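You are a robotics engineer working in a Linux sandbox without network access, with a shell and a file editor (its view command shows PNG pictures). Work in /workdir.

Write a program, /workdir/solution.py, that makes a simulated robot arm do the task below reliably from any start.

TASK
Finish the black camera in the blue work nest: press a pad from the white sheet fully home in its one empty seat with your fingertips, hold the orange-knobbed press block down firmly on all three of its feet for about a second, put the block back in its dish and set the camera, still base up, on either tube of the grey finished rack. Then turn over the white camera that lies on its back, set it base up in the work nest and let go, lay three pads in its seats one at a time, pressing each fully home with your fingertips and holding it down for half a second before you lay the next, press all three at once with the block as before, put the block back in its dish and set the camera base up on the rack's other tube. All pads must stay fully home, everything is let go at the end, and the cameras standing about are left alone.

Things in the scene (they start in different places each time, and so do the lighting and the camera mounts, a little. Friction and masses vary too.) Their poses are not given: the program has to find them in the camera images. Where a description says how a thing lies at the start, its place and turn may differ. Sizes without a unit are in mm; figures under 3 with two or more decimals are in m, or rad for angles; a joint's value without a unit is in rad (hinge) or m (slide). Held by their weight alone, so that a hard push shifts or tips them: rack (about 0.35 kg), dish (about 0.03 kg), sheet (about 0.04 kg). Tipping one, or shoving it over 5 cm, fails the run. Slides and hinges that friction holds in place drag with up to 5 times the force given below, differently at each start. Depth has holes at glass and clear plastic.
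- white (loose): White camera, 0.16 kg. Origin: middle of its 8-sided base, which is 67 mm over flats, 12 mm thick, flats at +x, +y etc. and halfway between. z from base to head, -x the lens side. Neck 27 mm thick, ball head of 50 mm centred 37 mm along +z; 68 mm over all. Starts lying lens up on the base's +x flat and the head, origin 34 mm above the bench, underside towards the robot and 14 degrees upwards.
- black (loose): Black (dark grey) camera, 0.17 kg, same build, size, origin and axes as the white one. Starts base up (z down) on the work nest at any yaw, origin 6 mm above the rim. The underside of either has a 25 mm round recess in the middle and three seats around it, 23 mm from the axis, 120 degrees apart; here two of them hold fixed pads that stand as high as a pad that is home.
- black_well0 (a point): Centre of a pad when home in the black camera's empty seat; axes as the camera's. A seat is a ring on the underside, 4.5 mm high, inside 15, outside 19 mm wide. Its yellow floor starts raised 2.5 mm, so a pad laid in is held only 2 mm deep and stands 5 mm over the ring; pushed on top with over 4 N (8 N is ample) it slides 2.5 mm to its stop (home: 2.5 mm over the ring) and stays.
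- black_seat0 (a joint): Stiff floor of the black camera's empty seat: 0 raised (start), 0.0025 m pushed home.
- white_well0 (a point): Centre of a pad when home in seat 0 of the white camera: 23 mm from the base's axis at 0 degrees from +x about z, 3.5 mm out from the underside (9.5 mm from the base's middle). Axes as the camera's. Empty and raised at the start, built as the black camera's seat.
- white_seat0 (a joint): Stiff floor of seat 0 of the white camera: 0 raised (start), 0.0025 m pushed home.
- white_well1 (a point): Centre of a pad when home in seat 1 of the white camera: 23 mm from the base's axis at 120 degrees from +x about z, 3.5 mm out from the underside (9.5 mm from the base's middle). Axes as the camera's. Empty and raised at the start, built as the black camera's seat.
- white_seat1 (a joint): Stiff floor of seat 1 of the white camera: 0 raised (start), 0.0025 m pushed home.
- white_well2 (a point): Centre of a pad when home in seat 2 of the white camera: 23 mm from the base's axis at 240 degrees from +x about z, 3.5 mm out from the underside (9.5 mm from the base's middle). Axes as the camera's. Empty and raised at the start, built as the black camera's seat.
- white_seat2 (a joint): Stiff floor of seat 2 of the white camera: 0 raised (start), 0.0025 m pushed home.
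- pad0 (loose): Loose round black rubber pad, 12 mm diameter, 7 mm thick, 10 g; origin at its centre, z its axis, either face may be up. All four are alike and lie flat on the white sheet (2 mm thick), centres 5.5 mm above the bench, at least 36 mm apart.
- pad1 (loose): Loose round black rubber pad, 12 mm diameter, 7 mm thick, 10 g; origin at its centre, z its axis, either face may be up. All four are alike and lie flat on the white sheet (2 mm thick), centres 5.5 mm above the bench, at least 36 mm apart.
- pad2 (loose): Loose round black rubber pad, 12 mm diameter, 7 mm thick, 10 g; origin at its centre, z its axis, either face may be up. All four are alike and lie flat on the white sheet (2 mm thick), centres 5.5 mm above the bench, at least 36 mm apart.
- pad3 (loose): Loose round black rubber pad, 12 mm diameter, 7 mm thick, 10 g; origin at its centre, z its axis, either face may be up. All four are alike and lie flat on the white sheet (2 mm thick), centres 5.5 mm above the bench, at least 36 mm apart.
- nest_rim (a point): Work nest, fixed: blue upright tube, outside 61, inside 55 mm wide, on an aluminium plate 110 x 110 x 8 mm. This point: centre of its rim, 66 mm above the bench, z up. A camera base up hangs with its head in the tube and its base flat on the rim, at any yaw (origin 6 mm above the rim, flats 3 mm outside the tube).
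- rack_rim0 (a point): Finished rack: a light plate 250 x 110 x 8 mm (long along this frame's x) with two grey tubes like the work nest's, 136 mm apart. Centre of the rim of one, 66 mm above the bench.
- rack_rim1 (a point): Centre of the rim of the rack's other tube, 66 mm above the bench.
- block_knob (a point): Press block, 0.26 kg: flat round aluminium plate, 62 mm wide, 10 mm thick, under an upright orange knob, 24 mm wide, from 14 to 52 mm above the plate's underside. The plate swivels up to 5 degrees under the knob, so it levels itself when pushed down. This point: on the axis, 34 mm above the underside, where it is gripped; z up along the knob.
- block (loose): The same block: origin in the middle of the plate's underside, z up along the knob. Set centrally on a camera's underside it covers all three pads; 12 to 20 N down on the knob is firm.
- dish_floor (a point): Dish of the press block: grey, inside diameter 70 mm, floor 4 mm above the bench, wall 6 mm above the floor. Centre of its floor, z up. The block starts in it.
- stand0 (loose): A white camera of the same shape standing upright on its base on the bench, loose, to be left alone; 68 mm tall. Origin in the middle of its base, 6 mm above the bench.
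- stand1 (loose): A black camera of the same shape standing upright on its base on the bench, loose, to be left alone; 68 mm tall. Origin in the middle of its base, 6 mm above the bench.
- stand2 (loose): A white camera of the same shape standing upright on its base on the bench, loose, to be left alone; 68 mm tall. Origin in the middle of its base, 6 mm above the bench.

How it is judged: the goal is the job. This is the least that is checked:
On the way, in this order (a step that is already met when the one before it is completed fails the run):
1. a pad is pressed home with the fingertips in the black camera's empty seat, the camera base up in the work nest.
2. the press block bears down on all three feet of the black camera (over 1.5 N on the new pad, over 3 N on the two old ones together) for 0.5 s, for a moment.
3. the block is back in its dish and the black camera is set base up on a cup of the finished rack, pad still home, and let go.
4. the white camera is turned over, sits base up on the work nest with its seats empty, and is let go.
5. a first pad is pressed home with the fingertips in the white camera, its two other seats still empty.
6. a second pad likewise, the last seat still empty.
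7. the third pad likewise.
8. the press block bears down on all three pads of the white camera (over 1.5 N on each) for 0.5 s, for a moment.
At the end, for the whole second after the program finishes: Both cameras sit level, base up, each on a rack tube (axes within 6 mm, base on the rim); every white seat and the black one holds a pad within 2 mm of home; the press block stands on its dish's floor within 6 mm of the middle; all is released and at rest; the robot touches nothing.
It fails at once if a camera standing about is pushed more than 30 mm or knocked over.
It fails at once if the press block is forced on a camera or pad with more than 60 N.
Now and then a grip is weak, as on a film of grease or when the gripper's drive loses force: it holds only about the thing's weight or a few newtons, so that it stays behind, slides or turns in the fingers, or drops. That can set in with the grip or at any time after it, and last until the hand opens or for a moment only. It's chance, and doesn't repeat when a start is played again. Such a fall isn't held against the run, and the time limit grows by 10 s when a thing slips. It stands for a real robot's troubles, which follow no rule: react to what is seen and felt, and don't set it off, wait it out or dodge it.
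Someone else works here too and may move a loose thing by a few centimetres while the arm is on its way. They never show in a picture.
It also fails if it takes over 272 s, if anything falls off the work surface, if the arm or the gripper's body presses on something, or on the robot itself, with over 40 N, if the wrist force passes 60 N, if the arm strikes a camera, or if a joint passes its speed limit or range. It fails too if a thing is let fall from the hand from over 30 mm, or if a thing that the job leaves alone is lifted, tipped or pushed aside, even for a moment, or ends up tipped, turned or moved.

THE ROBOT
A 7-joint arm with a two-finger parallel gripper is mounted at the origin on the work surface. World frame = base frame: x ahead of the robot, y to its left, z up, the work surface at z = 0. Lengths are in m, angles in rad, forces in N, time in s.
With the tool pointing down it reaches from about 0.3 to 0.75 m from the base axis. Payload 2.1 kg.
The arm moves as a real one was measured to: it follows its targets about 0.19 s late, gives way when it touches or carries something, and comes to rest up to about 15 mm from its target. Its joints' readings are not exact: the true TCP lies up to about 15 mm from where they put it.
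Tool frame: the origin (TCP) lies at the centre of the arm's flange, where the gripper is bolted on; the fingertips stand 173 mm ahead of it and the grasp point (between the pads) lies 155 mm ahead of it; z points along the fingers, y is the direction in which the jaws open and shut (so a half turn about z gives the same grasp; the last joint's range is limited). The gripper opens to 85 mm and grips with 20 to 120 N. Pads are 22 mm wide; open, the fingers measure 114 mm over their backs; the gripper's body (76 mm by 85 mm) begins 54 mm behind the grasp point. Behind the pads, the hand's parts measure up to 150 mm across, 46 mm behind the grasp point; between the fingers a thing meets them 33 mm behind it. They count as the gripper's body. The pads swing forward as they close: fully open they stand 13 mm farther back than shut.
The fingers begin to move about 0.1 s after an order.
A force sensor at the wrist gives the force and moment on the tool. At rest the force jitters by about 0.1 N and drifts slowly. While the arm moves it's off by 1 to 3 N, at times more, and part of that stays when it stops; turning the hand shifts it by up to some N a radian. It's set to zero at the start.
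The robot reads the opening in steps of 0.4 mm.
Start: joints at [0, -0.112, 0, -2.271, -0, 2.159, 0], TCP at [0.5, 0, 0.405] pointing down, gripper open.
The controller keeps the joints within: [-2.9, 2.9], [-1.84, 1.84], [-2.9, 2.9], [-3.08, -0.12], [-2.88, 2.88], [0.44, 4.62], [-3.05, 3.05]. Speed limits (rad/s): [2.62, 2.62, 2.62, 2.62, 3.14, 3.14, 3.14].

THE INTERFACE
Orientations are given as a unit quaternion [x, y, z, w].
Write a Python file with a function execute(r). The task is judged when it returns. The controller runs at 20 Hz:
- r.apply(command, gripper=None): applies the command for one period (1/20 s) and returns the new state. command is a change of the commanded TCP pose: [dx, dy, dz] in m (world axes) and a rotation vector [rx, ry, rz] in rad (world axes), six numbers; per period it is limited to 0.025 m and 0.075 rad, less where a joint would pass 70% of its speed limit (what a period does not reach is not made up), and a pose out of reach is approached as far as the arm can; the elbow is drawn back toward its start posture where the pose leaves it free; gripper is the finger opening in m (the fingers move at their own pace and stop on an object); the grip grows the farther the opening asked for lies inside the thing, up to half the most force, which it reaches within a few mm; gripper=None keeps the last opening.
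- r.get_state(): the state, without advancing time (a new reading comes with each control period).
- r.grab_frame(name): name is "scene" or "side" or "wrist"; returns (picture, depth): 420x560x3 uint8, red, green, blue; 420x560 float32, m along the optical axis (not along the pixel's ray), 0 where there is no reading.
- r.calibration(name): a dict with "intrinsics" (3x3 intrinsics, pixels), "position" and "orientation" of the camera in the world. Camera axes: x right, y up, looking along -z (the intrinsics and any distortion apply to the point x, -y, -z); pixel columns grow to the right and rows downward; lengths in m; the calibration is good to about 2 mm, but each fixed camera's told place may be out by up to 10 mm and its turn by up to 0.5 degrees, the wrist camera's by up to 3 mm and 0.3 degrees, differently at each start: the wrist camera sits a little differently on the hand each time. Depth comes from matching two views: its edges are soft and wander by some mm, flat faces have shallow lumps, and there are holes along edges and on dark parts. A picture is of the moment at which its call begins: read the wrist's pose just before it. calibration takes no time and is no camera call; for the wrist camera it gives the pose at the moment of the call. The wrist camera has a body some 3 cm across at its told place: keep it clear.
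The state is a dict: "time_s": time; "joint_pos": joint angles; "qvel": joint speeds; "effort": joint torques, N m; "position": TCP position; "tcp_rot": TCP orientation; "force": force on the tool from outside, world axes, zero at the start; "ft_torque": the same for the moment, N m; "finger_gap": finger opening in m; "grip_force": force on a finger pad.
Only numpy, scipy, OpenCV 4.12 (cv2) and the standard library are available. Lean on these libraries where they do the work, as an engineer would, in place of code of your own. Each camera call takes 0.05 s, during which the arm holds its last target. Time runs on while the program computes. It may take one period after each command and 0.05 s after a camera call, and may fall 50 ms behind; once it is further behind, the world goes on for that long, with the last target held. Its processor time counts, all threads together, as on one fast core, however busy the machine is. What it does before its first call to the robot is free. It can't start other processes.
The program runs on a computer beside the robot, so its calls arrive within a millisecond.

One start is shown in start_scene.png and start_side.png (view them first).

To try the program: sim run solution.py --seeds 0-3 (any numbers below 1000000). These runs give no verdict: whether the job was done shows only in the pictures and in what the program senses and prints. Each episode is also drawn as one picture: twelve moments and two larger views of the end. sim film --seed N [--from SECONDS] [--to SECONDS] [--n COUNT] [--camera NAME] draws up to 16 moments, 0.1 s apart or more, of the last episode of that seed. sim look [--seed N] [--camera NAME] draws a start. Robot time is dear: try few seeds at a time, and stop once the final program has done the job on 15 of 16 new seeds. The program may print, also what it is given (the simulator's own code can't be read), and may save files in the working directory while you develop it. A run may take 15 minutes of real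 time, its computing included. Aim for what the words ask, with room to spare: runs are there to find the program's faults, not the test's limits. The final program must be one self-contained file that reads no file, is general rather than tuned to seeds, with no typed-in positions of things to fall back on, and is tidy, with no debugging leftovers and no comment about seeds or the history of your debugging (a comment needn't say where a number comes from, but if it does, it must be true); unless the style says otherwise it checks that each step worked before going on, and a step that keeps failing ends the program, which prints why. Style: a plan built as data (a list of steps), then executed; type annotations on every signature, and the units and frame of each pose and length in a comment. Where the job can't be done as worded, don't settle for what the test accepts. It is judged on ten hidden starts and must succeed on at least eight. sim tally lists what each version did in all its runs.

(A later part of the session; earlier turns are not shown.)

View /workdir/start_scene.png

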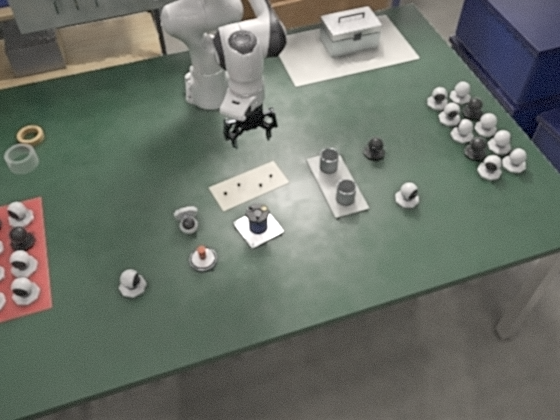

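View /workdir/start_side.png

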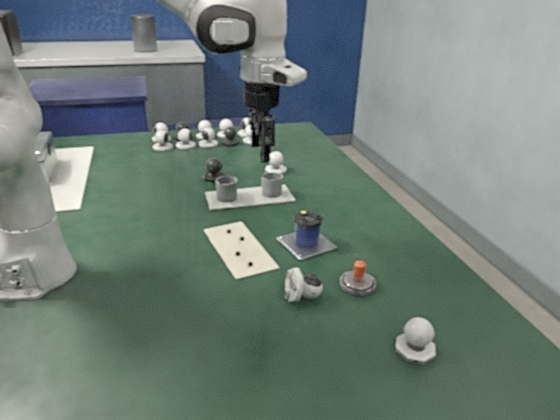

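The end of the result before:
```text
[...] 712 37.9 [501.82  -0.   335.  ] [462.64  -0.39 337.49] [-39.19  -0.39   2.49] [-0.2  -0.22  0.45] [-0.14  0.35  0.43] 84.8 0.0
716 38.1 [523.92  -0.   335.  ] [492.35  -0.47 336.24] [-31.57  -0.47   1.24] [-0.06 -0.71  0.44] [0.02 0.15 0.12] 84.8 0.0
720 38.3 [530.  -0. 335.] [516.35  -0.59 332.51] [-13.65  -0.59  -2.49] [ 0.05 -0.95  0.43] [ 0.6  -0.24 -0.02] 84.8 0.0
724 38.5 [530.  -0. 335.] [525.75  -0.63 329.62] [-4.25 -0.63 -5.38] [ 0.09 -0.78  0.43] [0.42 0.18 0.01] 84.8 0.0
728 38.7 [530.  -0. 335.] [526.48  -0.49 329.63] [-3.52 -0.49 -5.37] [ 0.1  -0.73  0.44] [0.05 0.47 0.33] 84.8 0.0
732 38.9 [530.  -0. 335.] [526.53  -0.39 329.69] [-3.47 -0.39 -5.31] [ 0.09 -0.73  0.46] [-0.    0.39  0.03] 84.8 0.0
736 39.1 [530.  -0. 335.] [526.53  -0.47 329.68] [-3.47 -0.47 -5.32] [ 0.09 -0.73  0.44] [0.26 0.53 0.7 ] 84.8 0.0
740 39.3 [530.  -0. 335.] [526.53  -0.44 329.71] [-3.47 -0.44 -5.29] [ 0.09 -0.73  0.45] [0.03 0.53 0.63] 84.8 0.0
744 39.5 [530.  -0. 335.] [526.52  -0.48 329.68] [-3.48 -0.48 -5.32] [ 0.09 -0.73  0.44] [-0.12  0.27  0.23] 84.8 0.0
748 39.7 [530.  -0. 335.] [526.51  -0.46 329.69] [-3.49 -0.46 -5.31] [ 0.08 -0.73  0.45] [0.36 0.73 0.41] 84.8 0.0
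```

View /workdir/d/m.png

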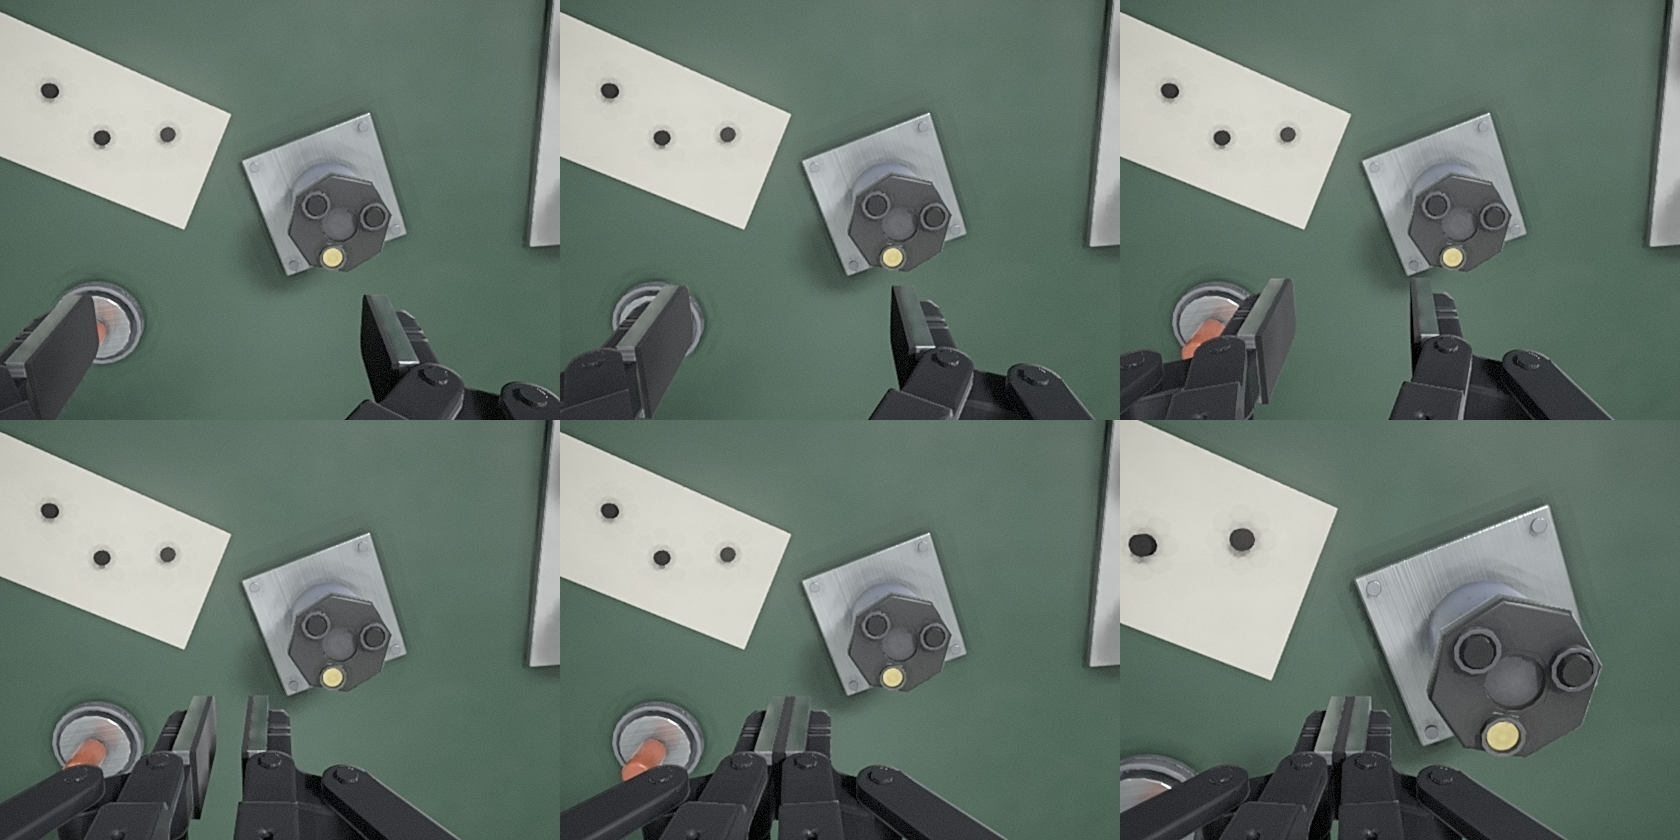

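```bash
cd /workdir; cat > kin.py <<'E'
import numpy as np
from scipy.spatial.transform import Rotation as R
DH=[(0,.333,0),(0,0,-1),(0,.316,1),(.0825,0,1),(-.0825,.384,-1),(0,0,1),(.088,.107,1)]
def fk(q):
    T=np.eye(4);Z=[];O=[]
    for (a,d,s),t in zip(DH,q):
        c=1-abs(s);ct,st=np.cos(t),np.sin(t)
        T=T@np.array([[ct,-st,0,a],[st*c,ct*c,-s,-s*d],[st*s,ct*s,c,c*d],[0,0,0,1]]);Z.append(T[:3,2]);O.append(T[:3,3])
    Z=np.array(Z);return T,np.vstack([np.cross(Z,T[:3,3]-np.array(O)).T,Z.T])
E
cat > v2.py <<'E'
import pickle,numpy as np,cv2
from kin import *
np.set_printoptions(precision=2,suppress=True,linewidth=200)
log,fr=pickle.load(open('d/p1.pkl','rb'))
fr=[pickle.load(open('d/p1/%03d.pkl'%i,'rb')) for i in range(len(fr))]
s=log[580][1];T,J=fk(s['joint_pos']);print((T[:3,3]-s['position'])*1e3,R.from_matrix(T[:3,:3].T@R.from_quat(s['tcp_rot']).as_matrix()).as_rotvec())
q0=np.array([0,-.112,0,-2.271,0,2.159,0]);q=q0.copy()
for i,(c,s) in enumerate(log):
    T,J=fk(q);q+=(np.eye(7)-np.linalg.pinv(J)@J)@(q0-q)*.05
    for k in range(3):
        T,J=fk(q);q+=np.linalg.pinv(J)@np.r_[c-T[:3,3],R.from_matrix(np.diag([1,-1,-1.])@T[:3,:3].T).as_rotvec()]
    if (132<i<530 and (i-133)%11==0) or (i>550 and i%6==0) or i==10: print(i,(q-s['joint_pos'])*1e3,(s['joint_pos']-q0)*1e3)
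for t,im,d,c,s in fr:
    K=c['intrinsics'];v,u=np.mgrid[:420,:560];Rc=R.from_quat(c['orientation']).as_matrix()
    P=np.stack([(u-K[0,2])/K[0,0]*d,-(v-K[1,2])/K[1,1]*d,-d],-1)@Rc.T+c['position']
    I=im.astype(int);m=(np.minimum(I[...,0],I[...,1])-I[...,2]>35)&(abs(I[...,0]-I[...,1])<25)
    g=(d>.18)&(I[...,1]>I[...,0]+12)&(P[...,2]<.03);g[280:]=0
    A=np.c_[P[g][:,:2]-[.52,.06],np.ones(g.sum())];k=np.linalg.lstsq(A,P[g][:,2],rcond=None)[0]
    if m.sum()>50:
        z=np.median(d[m]);p=Rc@np.array([(u[m].mean()-K[0,2])/K[0,0]*z,-(v[m].mean()-K[1,2])/K[0,0]*z,-z])+c['position']
        print(t,s['position']*1e3,p*1e3,m.sum(),k*1e3,np.std(A@k-P[g][:,2])*1e3)
Rt=R.from_quat(s['tcp_rot']).as_matrix();print(Rt.T@(c['position']-s['position'])*1e3,Rt.T@Rc)
E
python3 v2.py
```

```text
[ 0. -0.  0.] [0. 0. 0.]
10 [ 0.01 -3.    0.02  1.55  0.02 -0.6   0.02] [-0.01  3.06 -0.02 -0.96 -0.02  0.06 -0.02]
133 [ 0.01 -0.02 -0.03  8.85 -0.01  4.26  0.04] [ -0.01 269.94   0.03 -20.05   0.01 276.86  -0.04]
144 [-0.05  4.99 -0.04 13.17 -0.04  2.15 -0.02] [  0.05 269.92   0.04 -17.26   0.04 276.85   0.02]
155 [-0.01  9.53  0.04 17.05 -0.03 -0.03  0.02] [  0.01 270.37  -0.04 -14.01   0.03 276.9   -0.02]
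166 [-0.05  9.09  0.01 17.55  0.02 -2.15 -0.01] [  0.05 275.81  -0.01  -7.36  -0.02 276.86   0.01]
177 [ 0.01  9.    0.03 18.15  0.04 -4.35  0.02] [ -0.01 280.89  -0.03  -0.79  -0.04 276.88  -0.02]
188 [ 0.04  8.82 -0.05 18.83  0.02 -6.58 -0.02] [ -0.04 286.06   0.05   5.73  -0.02 276.91   0.02]
199 [-0.03  8.78 -0.08 19.37 -0.01 -8.81  0.02] [  0.03 291.1    0.08  12.4    0.01 276.92  -0.02]
210 [ 0.02  3.63 -0.03 12.09  0.01 -6.58  0.  ] [ -0.02 291.26   0.03  12.46  -0.01 276.91  -0.  ]
221 [ 0.02 -1.25  0.01  4.95 -0.03 -4.37  0.01] [ -0.02 291.14  -0.01  12.42   0.03 276.9   -0.01]
232 [ 0.02 -6.29  0.   -2.3   0.01 -2.16 -0.04] [ -0.02 291.18  -0.    12.49  -0.01 276.86   0.04]
243 [ -0.01 -11.27  -0.04  -6.48  -0.04  -0.05   0.01] [  0.01 291.18   0.04   9.51   0.04 276.92  -0.01]
254 [  0.01 -16.28   0.01 -10.61   0.05   2.12  -0.03] [ -0.01 291.19  -0.01   6.52  -0.05 276.89   0.03]
265 [ -0.01 -21.29  -0.   -14.78   0.01   4.27  -0.01] [  0.01 291.21   0.     3.57  -0.01 276.86   0.01]
276 [  2.3  -21.22   1.5  -14.69  -0.35   4.26   4.02] [ -0.01 291.14  -0.02   3.5   -0.01 276.86   0.01]
287 [  2.18 -21.27   2.96 -14.62  -0.73   4.22   8.04] [  2.4  291.22   0.01   3.47   0.01 276.89   0.02]
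298 [  1.16 -21.22   4.46 -14.65  -1.06   4.16  12.05] [  5.72 291.22  -0.02   3.56  -0.03 276.93   0.04]
309 [  0.13 -21.14   5.89 -14.48  -1.44   4.15  15.62] [  9.05 291.21   0.02   3.49  -0.01 276.91   0.5 ]
320 [ -1.27 -21.03   7.37 -14.41  -1.78   4.15  16.05] [ 12.75 291.18   0.01   3.54  -0.02 276.87   4.09]
331 [ -2.6  -20.98   8.84 -14.24  -2.14   4.05  16.31] [ 16.38 291.24   0.01   3.52  -0.02 276.92   7.86]
342 [ -4.84 -21.03   7.38 -14.39  -1.82   4.17  12.28] [ 16.34 291.19  -0.02   3.52   0.03 276.85   7.86]
353 [ -7.13 -21.13   5.85 -14.47  -1.41   4.15   8.24] [ 16.35 291.2    0.02   3.48  -0.02 276.91   7.87]
364 [ -9.43 -21.22   4.38 -14.64  -1.09   4.2    4.23] [ 16.35 291.22   0.01   3.55   0.02 276.88   7.85]
375 [ -8.76 -21.26   3.67 -14.69  -0.72   4.22   0.22] [ 13.39 291.21  -0.75   3.54   0.01 276.88   7.83]
386 [ -8.59 -21.26   3.02 -14.67  -0.37   4.24  -3.8 ] [ 10.92 291.19  -1.58   3.48   0.02 276.88   7.82]
397 [ -8.14 -21.3    2.25 -14.73   0.02   4.24  -7.85] [  8.17 291.21  -2.28   3.53  -0.02 276.88   7.85]
408 [ -8.21 -24.61   2.3  -13.8    0.01  -0.56  -7.81] [  8.23 290.68  -2.32   3.55  -0.01 276.87   7.81]
419 [ -8.14 -24.57   2.29 -12.79  -0.06  -5.39  -7.89] [  8.15 286.82  -2.3    3.54   0.06 276.89   7.88]
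430 [ -8.15 -25.06   2.25 -11.74  -0.03 -10.23  -7.79] [  8.16 283.51  -2.26   3.52   0.03 276.91   7.79]
441 [ -8.19 -25.44   2.24 -10.71   0.01 -14.99  -7.87] [  8.2  280.12  -2.25   3.55  -0.01 276.83   7.87]
452 [ -8.21 -25.82   2.26  -9.58   0.01 -19.86  -7.82] [  8.21 276.75  -2.27   3.51  -0.01 276.87   7.82]
463 [ -8.14 -26.16   2.27  -8.45  -0.01 -24.72  -7.87] [  8.15 273.38  -2.27   3.51   0.01 276.89   7.87]
474 [ -8.09 -22.46   2.31  -8.53  -0.   -19.88  -7.82] [  8.09 273.4   -2.31   2.47   0.   276.88   7.82]
485 [ -8.03 -18.75   2.32  -7.22   0.01 -15.04  -7.83] [  8.03 273.43  -2.32   0.06  -0.01 276.89   7.83]
496 [ -7.97 -14.93   2.28  -6.02  -0.01 -10.26  -7.8 ] [  7.97 273.39  -2.28  -2.2    0.01 276.94   7.8 ]
507 [ -7.89 -11.12   2.27  -4.76  -0.01  -5.41  -7.83] [  7.89 273.37  -2.27  -4.49   0.01 276.9    7.83]
518 [-7.88 -7.29  2.34 -3.51  0.03 -0.6  -7.8 ] [  7.88 273.36  -2.34  -6.73  -0.03 276.91   7.8 ]
529 [-7.84 -3.53  2.26 -2.23  0.03  4.21 -7.85] [  7.84 273.44  -2.26  -8.98  -0.03 276.92   7.85]
552 [-16.87  -9.03  -5.69   4.59   0.78 -24.76 -25.55] [  7.58 190.82  -2.27  18.09  -0.02 183.86   7.81]
558 [-46.73   1.16 -34.75  17.86   5.98 -27.92 -93.83] [-18.33 190.83 -20.38  18.07  -0.   183.86 -30.23]
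564 [-36.2   28.52 -33.7   52.11  15.68 -37.67 -91.74] [ -93.59  193.74  -72.19   23.44   -0.02  183.71 -153.8 ]
570 [  4.06  20.3  -18.28  39.65  20.56 -35.48 -39.19] [-159.57  218.17 -103.83   57.35    0.04  175.91 -251.18]
576 [ 15.53   7.84 -15.91  26.47  20.4  -32.83 -24.29] [-172.44  230.61 -104.79   70.53   -0.05  173.27 -265.91]
582 [ 14.44   7.74 -16.51  26.22  20.15 -32.56 -24.18] [-172.37  230.69 -103.15   70.79    0.03  173.   -265.89]
588 [ 18.05   7.79 -21.81  26.18  20.07 -32.56 -24.1 ] [-176.72  230.63  -97.09   70.82   -0.03  173.   -265.89]
594 [ 25.93   7.72 -29.38  26.14  19.96 -32.56 -24.02] [-185.15  230.69  -88.96   70.86   -0.    173.   -265.9 ]
600 [ 35.15   6.87 -36.84  25.    19.59 -32.26 -21.9 ] [-193.64  230.72  -80.3    70.92    0.04  172.99 -265.89]
606 [ 79.78 -19.56 -23.15 -10.02  11.46 -21.83  53.03] [-195.59  230.65  -62.46   70.95   -0.03  171.59 -261.72]
612 [108.97 -42.88 -28.8  -33.13   3.17 -13.11  87.26] [-156.62  229.03   -3.34   61.47    0.08  170.88 -169.16]
618 [ 81.03 -33.02 -46.29 -19.75  -0.22 -11.7   47.18] [-85.51 214.6   48.73  42.16  -0.01 170.87 -49.07]
624 [ 55.97 -26.14 -58.52 -13.28  -0.26 -11.66   8.96] [-58.45 207.72  61.01  35.68   0.02 170.83  -8.8 ]
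630 [ 56.6  -26.19 -59.1  -13.03  -0.18 -11.69   8.82] [-58.41 207.76  60.92  35.44   0.01 170.86  -8.7 ]
636 [ 57.08 -26.13 -58.75 -13.02  -0.14 -11.69   8.76] [-58.42 207.7   60.09  35.43   0.01 170.86  -8.66]
642 [ 57.54 -26.12 -57.55 -13.07  -0.17 -11.68   8.74] [-58.51 207.7   58.53  35.48   0.08 170.85  -8.68]
648 [ 56.32 -26.14 -55.41 -13.04  -0.08 -11.72   8.76] [-57.04 207.72  56.13  35.44   0.02 170.89  -8.71]
654 [ 52.27 -65.92 -51.46 -63.26  -0.02   0.6    8.65] [-52.8  205.32  51.99  31.24  -0.   170.82  -8.64]
660 [  49.4  -123.81  -47.87 -128.49    0.04   25.75    8.68] [-49.79 148.21  48.26 -43.74   0.01 170.88  -8.71]
666 [  45.79 -108.58  -44.39 -106.77    0.08   28.39    8.64] [ -46.07   28.51   44.67 -181.89    0.    180.2    -8.7 ]
672 [ 41.98 -34.3  -41.25 -27.66   0.05  19.3    8.65] [ -42.18  -63.76   41.45 -279.96    0.01  190.26   -8.7 ]
678 [ 39.51 -20.8  -38.52 -15.     0.01  16.39   8.67] [ -39.66  -77.26   38.67 -292.62    0.03  193.17   -8.71]
684 [ 37.32 -20.83 -36.14 -14.95   0.03  16.22   8.64] [ -37.43  -77.22   36.25 -292.67    0.    193.35   -8.66]
690 [ 35.33 -20.78 -34.02 -14.99   0.08  16.19   8.72] [ -35.41  -77.28   34.11 -292.63   -0.06  193.38   -8.74]
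696 [ 33.5  -20.86 -32.21 -14.96   0.01  16.23   8.68] [ -33.56  -77.2    32.27 -292.66    0.01  193.33   -8.69]
702 [ 31.73  -2.83 -30.43   3.96   0.03  14.97   8.69] [ -31.77  -77.24   30.48 -292.62   -0.02  193.62   -8.7 ]
708 [ 30.43  90.43 -29.51 101.95   0.06  -2.27   8.76] [ -30.46  -66.03   29.55 -274.17   -0.05  198.9    -8.76]
714 [ 29.28 106.67 -28.48 125.5    0.01 -27.48   8.72] [ -29.31   32.73   28.5  -157.53   -0.01  198.9    -8.72]
720 [ 28.1   34.99 -26.97  57.14  -0.01 -38.73   8.68] [-28.12 146.58  26.99 -34.73   0.01 197.9   -8.68]
726 [ 26.8    2.42 -25.75  23.23   0.   -33.59   8.72] [-26.81 179.15  25.76  -0.83  -0.   192.76  -8.71]
732 [ 25.59   2.43 -24.9   22.39   0.   -32.66   8.71] [-25.6  179.15  24.91   0.02  -0.   191.83  -8.71]
738 [ 24.74   2.48 -23.97  22.44  -0.01 -32.6    8.7 ] [-24.75 179.1   23.97  -0.04   0.01 191.77  -8.7 ]
744 [ 23.97   2.44 -23.1   22.4   -0.02 -32.61   8.7 ] [-23.98 179.14  23.11   0.     0.02 191.79  -8.7 ]
open [499.88   0.01 402.85] [547.8   51.17  84.96] 244 [ 11.82 -27.67   4.2 ] 0.9190306761695991
g0.067 [499.89  -0.01 402.86] [547.85  51.17  84.8 ] 245 [ 11.71 -27.67   4.21] 0.9188739019557055
g0.04 [499.89   0.02 402.88] [547.81  51.17  84.93] 244 [ 11.74 -27.62   4.22] 0.9370403588575886
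g0.012 [499.87   0.01 402.83] [547.77  51.14  85.  ] 245 [ 11.8  -27.71   4.21] 0.9660470109427015
g0 [499.88  -0.   402.87] [547.81  51.17  84.94] 244 [ 11.79 -27.64   4.2 ] 0.9523997969700833
a [526.45   0.01 281.1 ] [547.07  56.93  83.99] 659 [ 12.16 -22.52   3.62] 0.8400600365895335
s [527.43   0.05 282.22] [547.06  56.9   84.05] 661 [ 12.47 -22.46   3.65] 0.8925470533558643
s [528.55  -0.01 283.27] [547.03  56.9   84.06] 657 [ 12.09 -22.45   3.63] 0.8786715963768259
s [530.59   0.02 283.03] [547.04  56.8   84.17] 663 [ 12.66 -22.31   3.64] 0.922087585839752
s [532.63  -0.02 282.95] [547.06  56.83  84.05] 671 [ 12.29 -22.53   3.61] 0.9052489720720961
s [534.63   0.01 282.79] [547.04  56.82  84.04] 680 [ 12.34 -22.53   3.6 ] 0.9006967775503216
s [536.69   0.06 282.75] [546.98  56.75  84.07] 693 [ 12.61 -22.41   3.6 ] 0.9448071901659938
s [536.71   0.   282.69] [547.03  56.8   83.99] 695 [ 12.53 -22.33   3.59] 0.9540021994102353
s [536.7   -0.02 282.74] [547.05  56.8   83.94] 695 [ 12.55 -22.34   3.6 ] 0.928474644713264
s [536.72  -0.01 282.74] [547.03  56.81  83.94] 696 [ 12.46 -22.48   3.59] 0.9722114662043674
s [535.69   0.03 281.56] [546.95  56.83  84.06] 697 [ 12.56 -22.33   3.59] 0.958825000075437
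s [534.64  -0.01 280.36] [546.98  56.85  84.09] 699 [ 12.41 -22.43   3.58] 0.923247098384114
s [533.61   0.01 279.18] [546.97  56.89  84.03] 707 [ 12.36 -22.41   3.57] 0.9297368454329985
s [533.59  -0.02 279.18] [546.97  56.89  84.01] 705 [ 12.62 -22.47   3.58] 0.9305646596298397
s [533.57   1.29 279.13] [547.    56.93  84.12] 696 [ 12.63 -22.35   3.61] 0.9432605003515586
s [533.6    3.04 279.17] [546.97  56.95  84.2 ] 702 [ 12.42 -22.31   3.63] 0.8981298038138376
s [533.56   4.84 279.15] [547.05  56.95  84.23] 703 [ 12.48 -22.48   3.67] 0.8488110141892004
s [533.56   6.81 279.18] [547.08  56.94  84.31] 697 [ 12.31 -22.38   3.71] 0.8375402563384247
s [533.52   8.74 279.14] [547.09  56.99  84.36] 697 [ 12.67 -22.31   3.76] 0.8641146797949821
s [533.52   8.71 279.17] [547.16  57.02  84.21] 700 [ 12.28 -22.45   3.74] 0.8075906227976518
s [533.51   8.73 279.15] [547.09  57.    84.35] 702 [ 12.55 -22.41   3.75] 0.8162498866913794
s [533.53   8.73 279.17] [547.08  57.    84.37] 702 [ 12.48 -22.29   3.75] 0.8166656138980709
s [533.56   6.74 279.16] [547.03  56.97  84.32] 704 [ 12.43 -22.3    3.71] 0.8702925215633904
s [533.56   4.98 279.15] [547.09  56.95  84.15] 699 [ 12.53 -22.32   3.68] 0.8788015879974528
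s [533.59   3.14 279.16] [546.98  56.91  84.19] 708 [ 12.44 -22.41   3.64] 0.9002314912544078
s [533.62   3.15 279.45] [546.97  56.91  84.21] 700 [ 12.62 -22.45   3.65] 0.8926106267882099
s [533.82   3.12 281.51] [547.04  56.85  84.18] 690 [ 12.62 -22.45   3.68] 0.9698371362174393
s [533.99   3.15 283.27] [547.08  56.85  84.06] 687 [ 12.58 -22.37   3.68] 0.8967556651626373
s [534.15   3.18 285.09] [547.1   56.8   84.14] 660 [ 12.24 -22.43   3.69] 0.8819483091936012
s [534.3    3.18 286.87] [547.12  56.75  84.12] 655 [ 12.43 -22.48   3.71] 0.9126203144381762
s [534.46   3.14 288.67] [547.07  56.65  84.18] 651 [ 12.43 -22.5    3.72] 0.8993239427103278
s [534.1    3.09 288.25] [547.13  56.7   84.2 ] 657 [ 12.68 -22.35   3.73] 0.9192457296703982
s [533.27   3.04 287.27] [547.11  56.73  84.18] 654 [ 12.48 -22.39   3.71] 0.8704994397522956
s [532.5    3.03 286.39] [547.1   56.79  84.13] 660 [ 12.53 -22.34   3.73] 0.9519091923262222
s [531.7    2.99 285.48] [547.11  56.8   84.11] 663 [ 12.46 -22.33   3.71] 0.8677733629466887
s [530.93   2.94 284.59] [547.08  56.87  84.16] 663 [ 12.59 -22.4    3.72] 0.904270015291948
s [530.14   2.96 283.65] [546.99  56.81  84.27] 662 [ 12.33 -22.38   3.71] 0.8529488944280328
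b [ 526.04 -147.6   330.72] [ 506.61 -290.33   48.8 ] 367 [  4.8  -27.07  -0.15] 0.774349778269899
b [535.25  -0.62 327.74] [547.32  54.68  84.3 ] 461 [ 12.01 -24.8    3.67] 0.9139481003599984
b [526.51  -0.47 329.66] [547.33  54.93  84.4 ] 441 [ 12.12 -24.33   3.84] 1.006722582344747
[-75.53 -12.95  30.32] [[-0.   -0.95 -0.3 ]
 [-1.    0.    0.  ]
 [ 0.    0.3  -0.95]]
```

```bash
cd /workdir; cat > v3.py <<'E'
import pickle,numpy as np,cv2
from kin import *
np.set_printoptions(precision=2,suppress=True,linewidth=220)
log,fr=pickle.load(open('d/p1.pkl','rb'))
q0=np.array([0,-.112,0,-2.271,0,2.159,0]);q=q0.copy()
Kq=np.diag([40,30,50,25,35,25,10.])
last=q0
for i,(c,s) in enumerate(log):
    for k in range(3):
        T,J=fk(q);q+=np.linalg.pinv(J)@np.r_[c-T[:3,3],R.from_matrix(np.diag([1,-1,-1.])@T[:3,:3].T).as_rotvec()]
    if (132<i<530 and (i-133)%11==0) or i==10 or i in (630,690,740):
        e=q-s['joint_pos']
        print(i,*[((Kq+J.T@np.diag([k]*3+[15]*3)@J)@e) for k in (400,750)],np.round((s['joint_pos']-last)*1e3).astype(int),np.mean([l[1]['effort'] for l in log[i-3:i+1]],0));last=s['joint_pos']
for i in list(range(176,190))+list(range(529,550)): print(i,log[i][0]*1e3,log[i][1]['position']*1e3,log[i][1]['effort'])
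E
python3 v3.py
```

```text
10 [ 0.   -0.58  0.    0.5   0.    0.12  0.  ] [ 0.01 -0.95  0.01  0.85  0.    0.2   0.  ] [ 0  3  0 -1  0  0  0] [  0.   -27.21  -0.11  23.23   0.67   2.5    0.04]
133 [-0.   -1.1  -0.    1.53 -0.    0.59  0.  ] [-0.01 -1.88 -0.01  2.51 -0.    0.85  0.  ] [  0 267   0 -19   0 277   0] [ -0.01 -33.95   0.14  21.48   0.49   2.94   0.04]
144 [-0.01 -0.69 -0.01  1.56 -0.    0.5   0.  ] [-0.02 -1.28 -0.02  2.5  -0.    0.76  0.  ] [0 0 0 3 0 0 0] [ -0.   -33.59   0.15  21.55   0.49   2.86   0.04]
155 [ 0.   -0.3   0.    1.57 -0.    0.4  -0.  ] [ 0.   -0.71  0.01  2.46 -0.    0.66 -0.  ] [0 0 0 3 0 0 0] [ -0.   -33.27   0.15  21.59   0.49   2.77   0.05]
166 [-0.01 -0.35 -0.    1.59  0.    0.34  0.  ] [-0.01 -0.81 -0.01  2.52  0.    0.6   0.  ] [0 5 0 7 0 0 0] [  0.   -33.53   0.16  21.63   0.49   2.71   0.05]
177 [ 0.   -0.35  0.01  1.59  0.    0.26  0.  ] [ 0.01 -0.82  0.01  2.53  0.    0.53  0.  ] [0 5 0 7 0 0 0] [  0.01 -33.72   0.16  21.66   0.5    2.64   0.04]
188 [ 0.   -0.37 -0.    1.61  0.    0.19 -0.  ] [-0.   -0.88 -0.01  2.57  0.    0.46 -0.  ] [0 5 0 7 0 0 0] [  0.01 -33.91   0.17  21.68   0.49   2.57   0.05]
199 [-0.02 -0.35 -0.02  1.6   0.    0.11  0.  ] [-0.03 -0.87 -0.03  2.55  0.    0.38  0.  ] [0 5 0 7 0 0 0] [  0.   -34.1    0.19  21.71   0.5    2.49   0.04]
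210 [ 0.   -0.48 -0.    1.15  0.    0.09  0.  ] [-0.   -0.97 -0.    1.87  0.    0.28  0.  ] [0 0 0 0 0 0 0] [  0.01 -34.2    0.18  21.27   0.5    2.46   0.04]
221 [ 0.   -0.58  0.    0.69 -0.    0.05 -0.  ] [ 0.01 -1.03  0.01  1.17 -0.    0.17 -0.  ] [0 0 0 0 0 0 0] [  0.   -34.31   0.18  20.8    0.5    2.43   0.05]
232 [ 0.   -0.69  0.    0.23 -0.    0.02 -0.  ] [ 0.01 -1.1   0.01  0.46 -0.    0.06 -0.  ] [0 0 0 0 0 0 0] [ -0.   -34.42   0.18  20.34   0.5    2.39   0.04]
243 [-0.01 -1.11 -0.01  0.22 -0.    0.12  0.  ] [-0.01 -1.72 -0.01  0.49 -0.    0.16  0.  ] [ 0  0  0 -3  0  0  0] [ -0.01 -34.8    0.17  20.3    0.5    2.49   0.04]
254 [ 0.   -1.54  0.    0.22  0.    0.22 -0.  ] [ 0.01 -2.35  0.01  0.54  0.    0.26 -0.  ] [ 0  0  0 -3  0  0  0] [ -0.   -35.19   0.17  20.25   0.5    2.58   0.05]
265 [-0.   -1.95 -0.    0.21  0.    0.32 -0.  ] [-0.   -2.96 -0.    0.57  0.    0.36 -0.  ] [ 0  0  0 -3  0  0  0] [ -0.01 -35.56   0.17  20.21   0.49   2.67   0.04]
276 [ 0.52 -1.95  0.5   0.21 -0.01  0.32  0.04] [ 0.89 -2.96  0.88  0.57 -0.01  0.36  0.04] [0 0 0 0 0 0 0] [  0.52 -35.56   0.66  20.19   0.48   2.67   0.08]
287 [ 0.63 -1.96  0.69  0.22  0.    0.32  0.12] [ 1.13 -2.98  1.2   0.6   0.    0.36  0.12] [2 0 0 0 0 0 0] [  0.63 -35.56   0.82  20.2    0.51   2.67   0.16]
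298 [ 0.59 -1.95  0.78  0.21  0.03  0.31  0.21] [ 1.15 -2.96  1.33  0.58  0.03  0.36  0.21] [3 0 0 0 0 0 0] [  0.61 -35.55   0.86  20.21   0.54   2.66   0.25]
309 [ 0.55 -1.96  0.85  0.23  0.05  0.32  0.28] [ 1.14 -2.97  1.45  0.6   0.05  0.36  0.28] [3 0 0 0 0 0 0] [  0.61 -35.55   0.91  20.2    0.56   2.66   0.33]
320 [ 0.5  -1.95  0.93  0.23  0.04  0.32  0.29] [ 1.1  -2.96  1.54  0.6   0.04  0.36  0.29] [4 0 0 0 0 0 4] [  0.6  -35.56   0.95  20.22   0.56   2.67   0.32]
331 [ 0.47 -1.96  1.03  0.25  0.02  0.32  0.29] [ 1.08 -2.97  1.65  0.63  0.02  0.37  0.29] [4 0 0 0 0 0 4] [  0.6  -35.54   0.99  20.23   0.55   2.67   0.32]
342 [-0.04 -1.95  0.54  0.23  0.03  0.32  0.25] [ 0.21 -2.96  0.79  0.61  0.03  0.36  0.25] [0 0 0 0 0 0 0] [  0.14 -35.55   0.47  20.22   0.57   2.67   0.28]
353 [-0.56 -1.96  0.03  0.23  0.05  0.32  0.21] [-0.68 -2.97 -0.09  0.61  0.04  0.36  0.21] [0 0 0 0 0 0 0] [ -0.36 -35.56  -0.06  20.21   0.58   2.68   0.25]
364 [-1.08 -1.95 -0.47  0.22  0.06  0.32  0.17] [-1.57 -2.97 -0.97  0.59  0.05  0.36  0.17] [0 0 0 0 0 0 0] [ -0.88 -35.56  -0.55  20.21   0.59   2.68   0.21]
375 [-1.   -1.96 -0.46  0.21  0.03  0.32  0.07] [-1.5  -2.97 -0.96  0.58  0.03  0.36  0.07] [-3  0 -1  0  0  0  0] [ -0.8  -35.56  -0.51  20.2    0.56   2.68   0.11]
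386 [-0.99 -1.96 -0.49  0.22  0.    0.32 -0.02] [-1.54 -2.97 -1.04  0.59  0.    0.36 -0.02] [-2  0 -1  0  0  0  0] [ -0.81 -35.57  -0.53  20.2    0.53   2.68   0.02]
397 [-0.96 -1.96 -0.52  0.21 -0.02  0.32 -0.11] [-1.54 -2.97 -1.1   0.58 -0.02  0.36 -0.11] [-3  0 -1  0  0  0  0] [ -0.81 -35.57  -0.53  20.2    0.5    2.68  -0.07]
408 [-0.96 -2.41 -0.52  0.49 -0.02  0.24 -0.11] [-1.55 -3.74 -1.1   1.09 -0.02  0.34 -0.11] [ 0 -1  0  0  0  0  0] [ -0.85 -36.01  -0.5   20.5    0.5    2.61  -0.06]
419 [-0.95 -2.34 -0.51  0.43 -0.03  0.06 -0.11] [-1.53 -3.65 -1.09  1.   -0.03  0.14 -0.11] [ 0 -4  0  0  0  0  0] [ -0.86 -35.85  -0.48  20.47   0.5    2.43  -0.07]
430 [-0.96 -2.35 -0.52  0.43 -0.02 -0.11 -0.11] [-1.54 -3.71 -1.1   1.02 -0.03 -0.03 -0.11] [ 0 -3  0  0  0  0  0] [ -0.88 -35.81  -0.45  20.52   0.49   2.26  -0.07]
441 [-0.97 -2.35 -0.53  0.42 -0.02 -0.28 -0.11] [-1.55 -3.75 -1.11  1.02 -0.03 -0.2  -0.11] [ 0 -3  0  0  0  0  0] [ -0.88 -35.74  -0.43  20.55   0.49   2.1   -0.07]
452 [-0.97 -2.36 -0.53  0.41 -0.02 -0.46 -0.11] [-1.55 -3.8  -1.11  1.03 -0.03 -0.37 -0.11] [ 0 -3  0  0  0  0  0] [ -0.89 -35.69  -0.41  20.6    0.49   1.94  -0.08]
463 [-0.96 -2.37 -0.52  0.41 -0.03 -0.63 -0.11] [-1.53 -3.84 -1.09  1.04 -0.03 -0.54 -0.11] [ 0 -3  0  0  0  0  0] [ -0.88 -35.63  -0.39  20.64   0.49   1.78  -0.07]
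474 [-0.94 -1.94 -0.5   0.22 -0.03 -0.53 -0.11] [-1.51 -3.13 -1.07  0.67 -0.03 -0.48 -0.11] [ 0  0  0 -1  0  0  0] [ -0.89 -35.21  -0.38  20.45   0.48   1.88  -0.07]
485 [-0.93 -1.66 -0.49  0.23 -0.03 -0.37 -0.11] [-1.49 -2.68 -1.05  0.64 -0.03 -0.32 -0.11] [ 0  0  0 -2  0  0  0] [ -0.89 -34.89  -0.37  20.43   0.48   2.03  -0.07]
496 [-0.93 -1.36 -0.49  0.22 -0.03 -0.22 -0.11] [-1.49 -2.17 -1.05  0.56 -0.03 -0.18 -0.11] [ 0  0  0 -2  0  0  0] [ -0.89 -34.56  -0.36  20.39   0.48   2.17  -0.07]
507 [-0.91 -1.06 -0.48  0.22 -0.03 -0.07 -0.11] [-1.47 -1.69 -1.04  0.51 -0.03 -0.03 -0.11] [ 0  0  0 -2  0  0  0] [ -0.89 -34.23  -0.35  20.36   0.48   2.32  -0.07]
518 [-0.91 -0.76 -0.47  0.21 -0.02  0.08 -0.11] [-1.45 -1.19 -1.02  0.44 -0.03  0.12 -0.11] [ 0  0  0 -2  0  0  0] [ -0.88 -33.91  -0.35  20.31   0.48   2.46  -0.07]
529 [-0.91 -0.47 -0.48  0.22 -0.02  0.23 -0.11] [-1.46 -0.72 -1.03  0.39 -0.02  0.26 -0.11] [ 0  0  0 -2  0  0  0] [ -0.9  -33.57  -0.34  20.28   0.47   2.6   -0.07]
630 [ 1.93 -2.36 -3.51  0.29  0.06 -0.24  0.25] [ 1.7  -3.72 -3.74  0.8   0.05 -0.21  0.25] [ -66  -66   63   44    0 -106  -17] [ -0.27 -34.42  -0.42  21.57   0.42   2.14   0.33]
690 [ 1.49 -1.67 -1.71  0.23  0.15  0.74  0.19] [ 1.62 -2.29 -1.58  0.47  0.15  0.75  0.19] [  23 -285  -27 -328    0   23    0] [  0.72 -23.52  -1.15  21.06   0.87   3.08   0.2 ]
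740 [ 0.98 -0.87 -1.24  1.7   0.07 -0.67  0.2 ] [ 1.07 -1.86 -1.15  2.86  0.07 -0.38  0.2 ] [ 11 256 -10 293   0  -2   0] [  0.7  -32.    -0.68  22.96   0.61   1.74   0.24]
176 [538.   0. 285.] [532.61  -0.02 283.02] [  0.   -33.73   0.17  21.68   0.5    2.64   0.05]
177 [538.   0. 285.] [532.63  -0.02 282.95] [  0.02 -33.73   0.16  21.69   0.51   2.66   0.04]
178 [540.   0. 285.] [532.63  -0.03 282.93] [  0.01 -33.71   0.18  21.69   0.5    2.65   0.04]
179 [540.   0. 285.] [532.67   0.02 282.94] [ -0.   -33.65   0.16  21.85   0.5    2.65   0.04]
180 [540.   0. 285.] [532.86   0.01 283.  ] [  0.01 -33.62   0.17  21.84   0.5    2.59   0.05]
181 [540.   0. 285.] [533.27   0.   283.1 ] [  0.01 -33.66   0.16  21.67   0.5    2.58   0.05]
182 [540.   0. 285.] [533.68   0.01 283.16] [  0.01 -33.72   0.18  21.61   0.5    2.55   0.04]
183 [540.   0. 285.] [534.06   0.01 283.2 ] [  0.01 -33.78   0.19  21.6    0.5    2.56   0.04]
184 [540.   0. 285.] [534.32   0.02 283.16] [  0.01 -33.84   0.18  21.63   0.49   2.55   0.04]
185 [540.   0. 285.] [534.49  -0.02 283.09] [  0.01 -33.89   0.19  21.63   0.49   2.56   0.04]
186 [540.   0. 285.] [534.57  -0.02 282.96] [  0.01 -33.9    0.17  21.68   0.5    2.57   0.05]
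187 [540.   0. 285.] [534.64   0.04 282.89] [  0.01 -33.94   0.17  21.69   0.49   2.56   0.04]
188 [540.   0. 285.] [534.63   0.01 282.79] [  0.01 -33.93   0.17  21.71   0.49   2.57   0.06]
189 [542.   0. 285.] [534.67   0.   282.81] [  0.01 -33.89   0.17  21.7    0.5    2.56   0.05]
529 [530.   0. 285.] [530.14   2.96 283.65] [ -0.89 -33.56  -0.35  20.28   0.47   2.61  -0.06]
530 [530.    0.  286.4] [530.15   2.94 283.66] [ -0.89 -33.57  -0.34  20.27   0.46   2.59  -0.07]
531 [530.    0.  290.2] [530.16   2.92 283.7 ] [ -0.88 -33.76  -0.35  20.39   0.48   2.58  -0.06]
532 [530.    0.  295.8] [530.14   2.95 283.67] [ -0.88 -34.45  -0.33  20.83   0.47   2.51  -0.08]
533 [530.    0.  302.6] [530.13   2.91 283.68] [ -0.87 -35.65  -0.32  21.62   0.48   2.39  -0.09]
534 [530.   0. 310.] [530.2    2.91 283.98] [ -0.85 -36.81  -0.3   22.38   0.47   2.11  -0.08]
535 [530.    0.  317.4] [530.45   2.98 285.19] [ -0.84 -37.51  -0.29  22.82   0.47   1.73  -0.09]
536 [530.    0.  324.2] [530.85   2.92 287.79] [ -0.83 -37.89  -0.28  23.15   0.48   1.73  -0.08]
537 [530.    0.  329.8] [531.31   3.   291.94] [ -0.83 -37.64  -0.3   23.16   0.49   1.76  -0.08]
538 [530.    0.  333.6] [531.83   2.99 297.62] [ -0.85 -36.85  -0.31  22.86   0.5    1.76  -0.08]
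539 [530.   0. 335.] [532.29   2.97 304.33] [ -0.86 -35.66  -0.32  22.4    0.5    1.72  -0.07]
540 [530.   0. 335.] [532.66   2.95 311.46] [ -0.85 -34.21  -0.34  21.84   0.52   1.69  -0.07]
541 [530.   0. 335.] [532.71   2.96 318.07] [ -0.85 -32.85  -0.35  21.37   0.51   1.63  -0.07]
542 [530.   0. 335.] [532.44   2.97 323.44] [ -0.86 -31.97  -0.38  21.24   0.52   1.61  -0.06]
543 [530.   0. 335.] [531.99   2.93 327.2 ] [ -0.87 -31.72  -0.39  21.37   0.52   1.63  -0.07]
544 [530.   0. 335.] [531.63   2.94 329.51] [ -0.87 -31.91  -0.38  21.47   0.53   1.66  -0.08]
545 [530.   0. 335.] [531.47   2.97 330.5 ] [ -0.86 -32.35  -0.39  21.69   0.53   1.67  -0.09]
546 [530.   0. 335.] [531.42   2.97 330.6 ] [ -0.87 -32.68  -0.38  21.84   0.53   1.7   -0.08]
547 [530.   0. 335.] [531.35   2.96 330.54] [ -0.86 -32.71  -0.38  21.88   0.54   1.73  -0.07]
548 [530.   0. 335.] [531.3    2.94 330.48] [ -0.86 -32.74  -0.37  21.91   0.52   1.76  -0.08]
549 [530.   0. 335.] [531.28   2.94 330.45] [ -0.88 -32.72  -0.38  21.89   0.52   1.73  -0.08]
```

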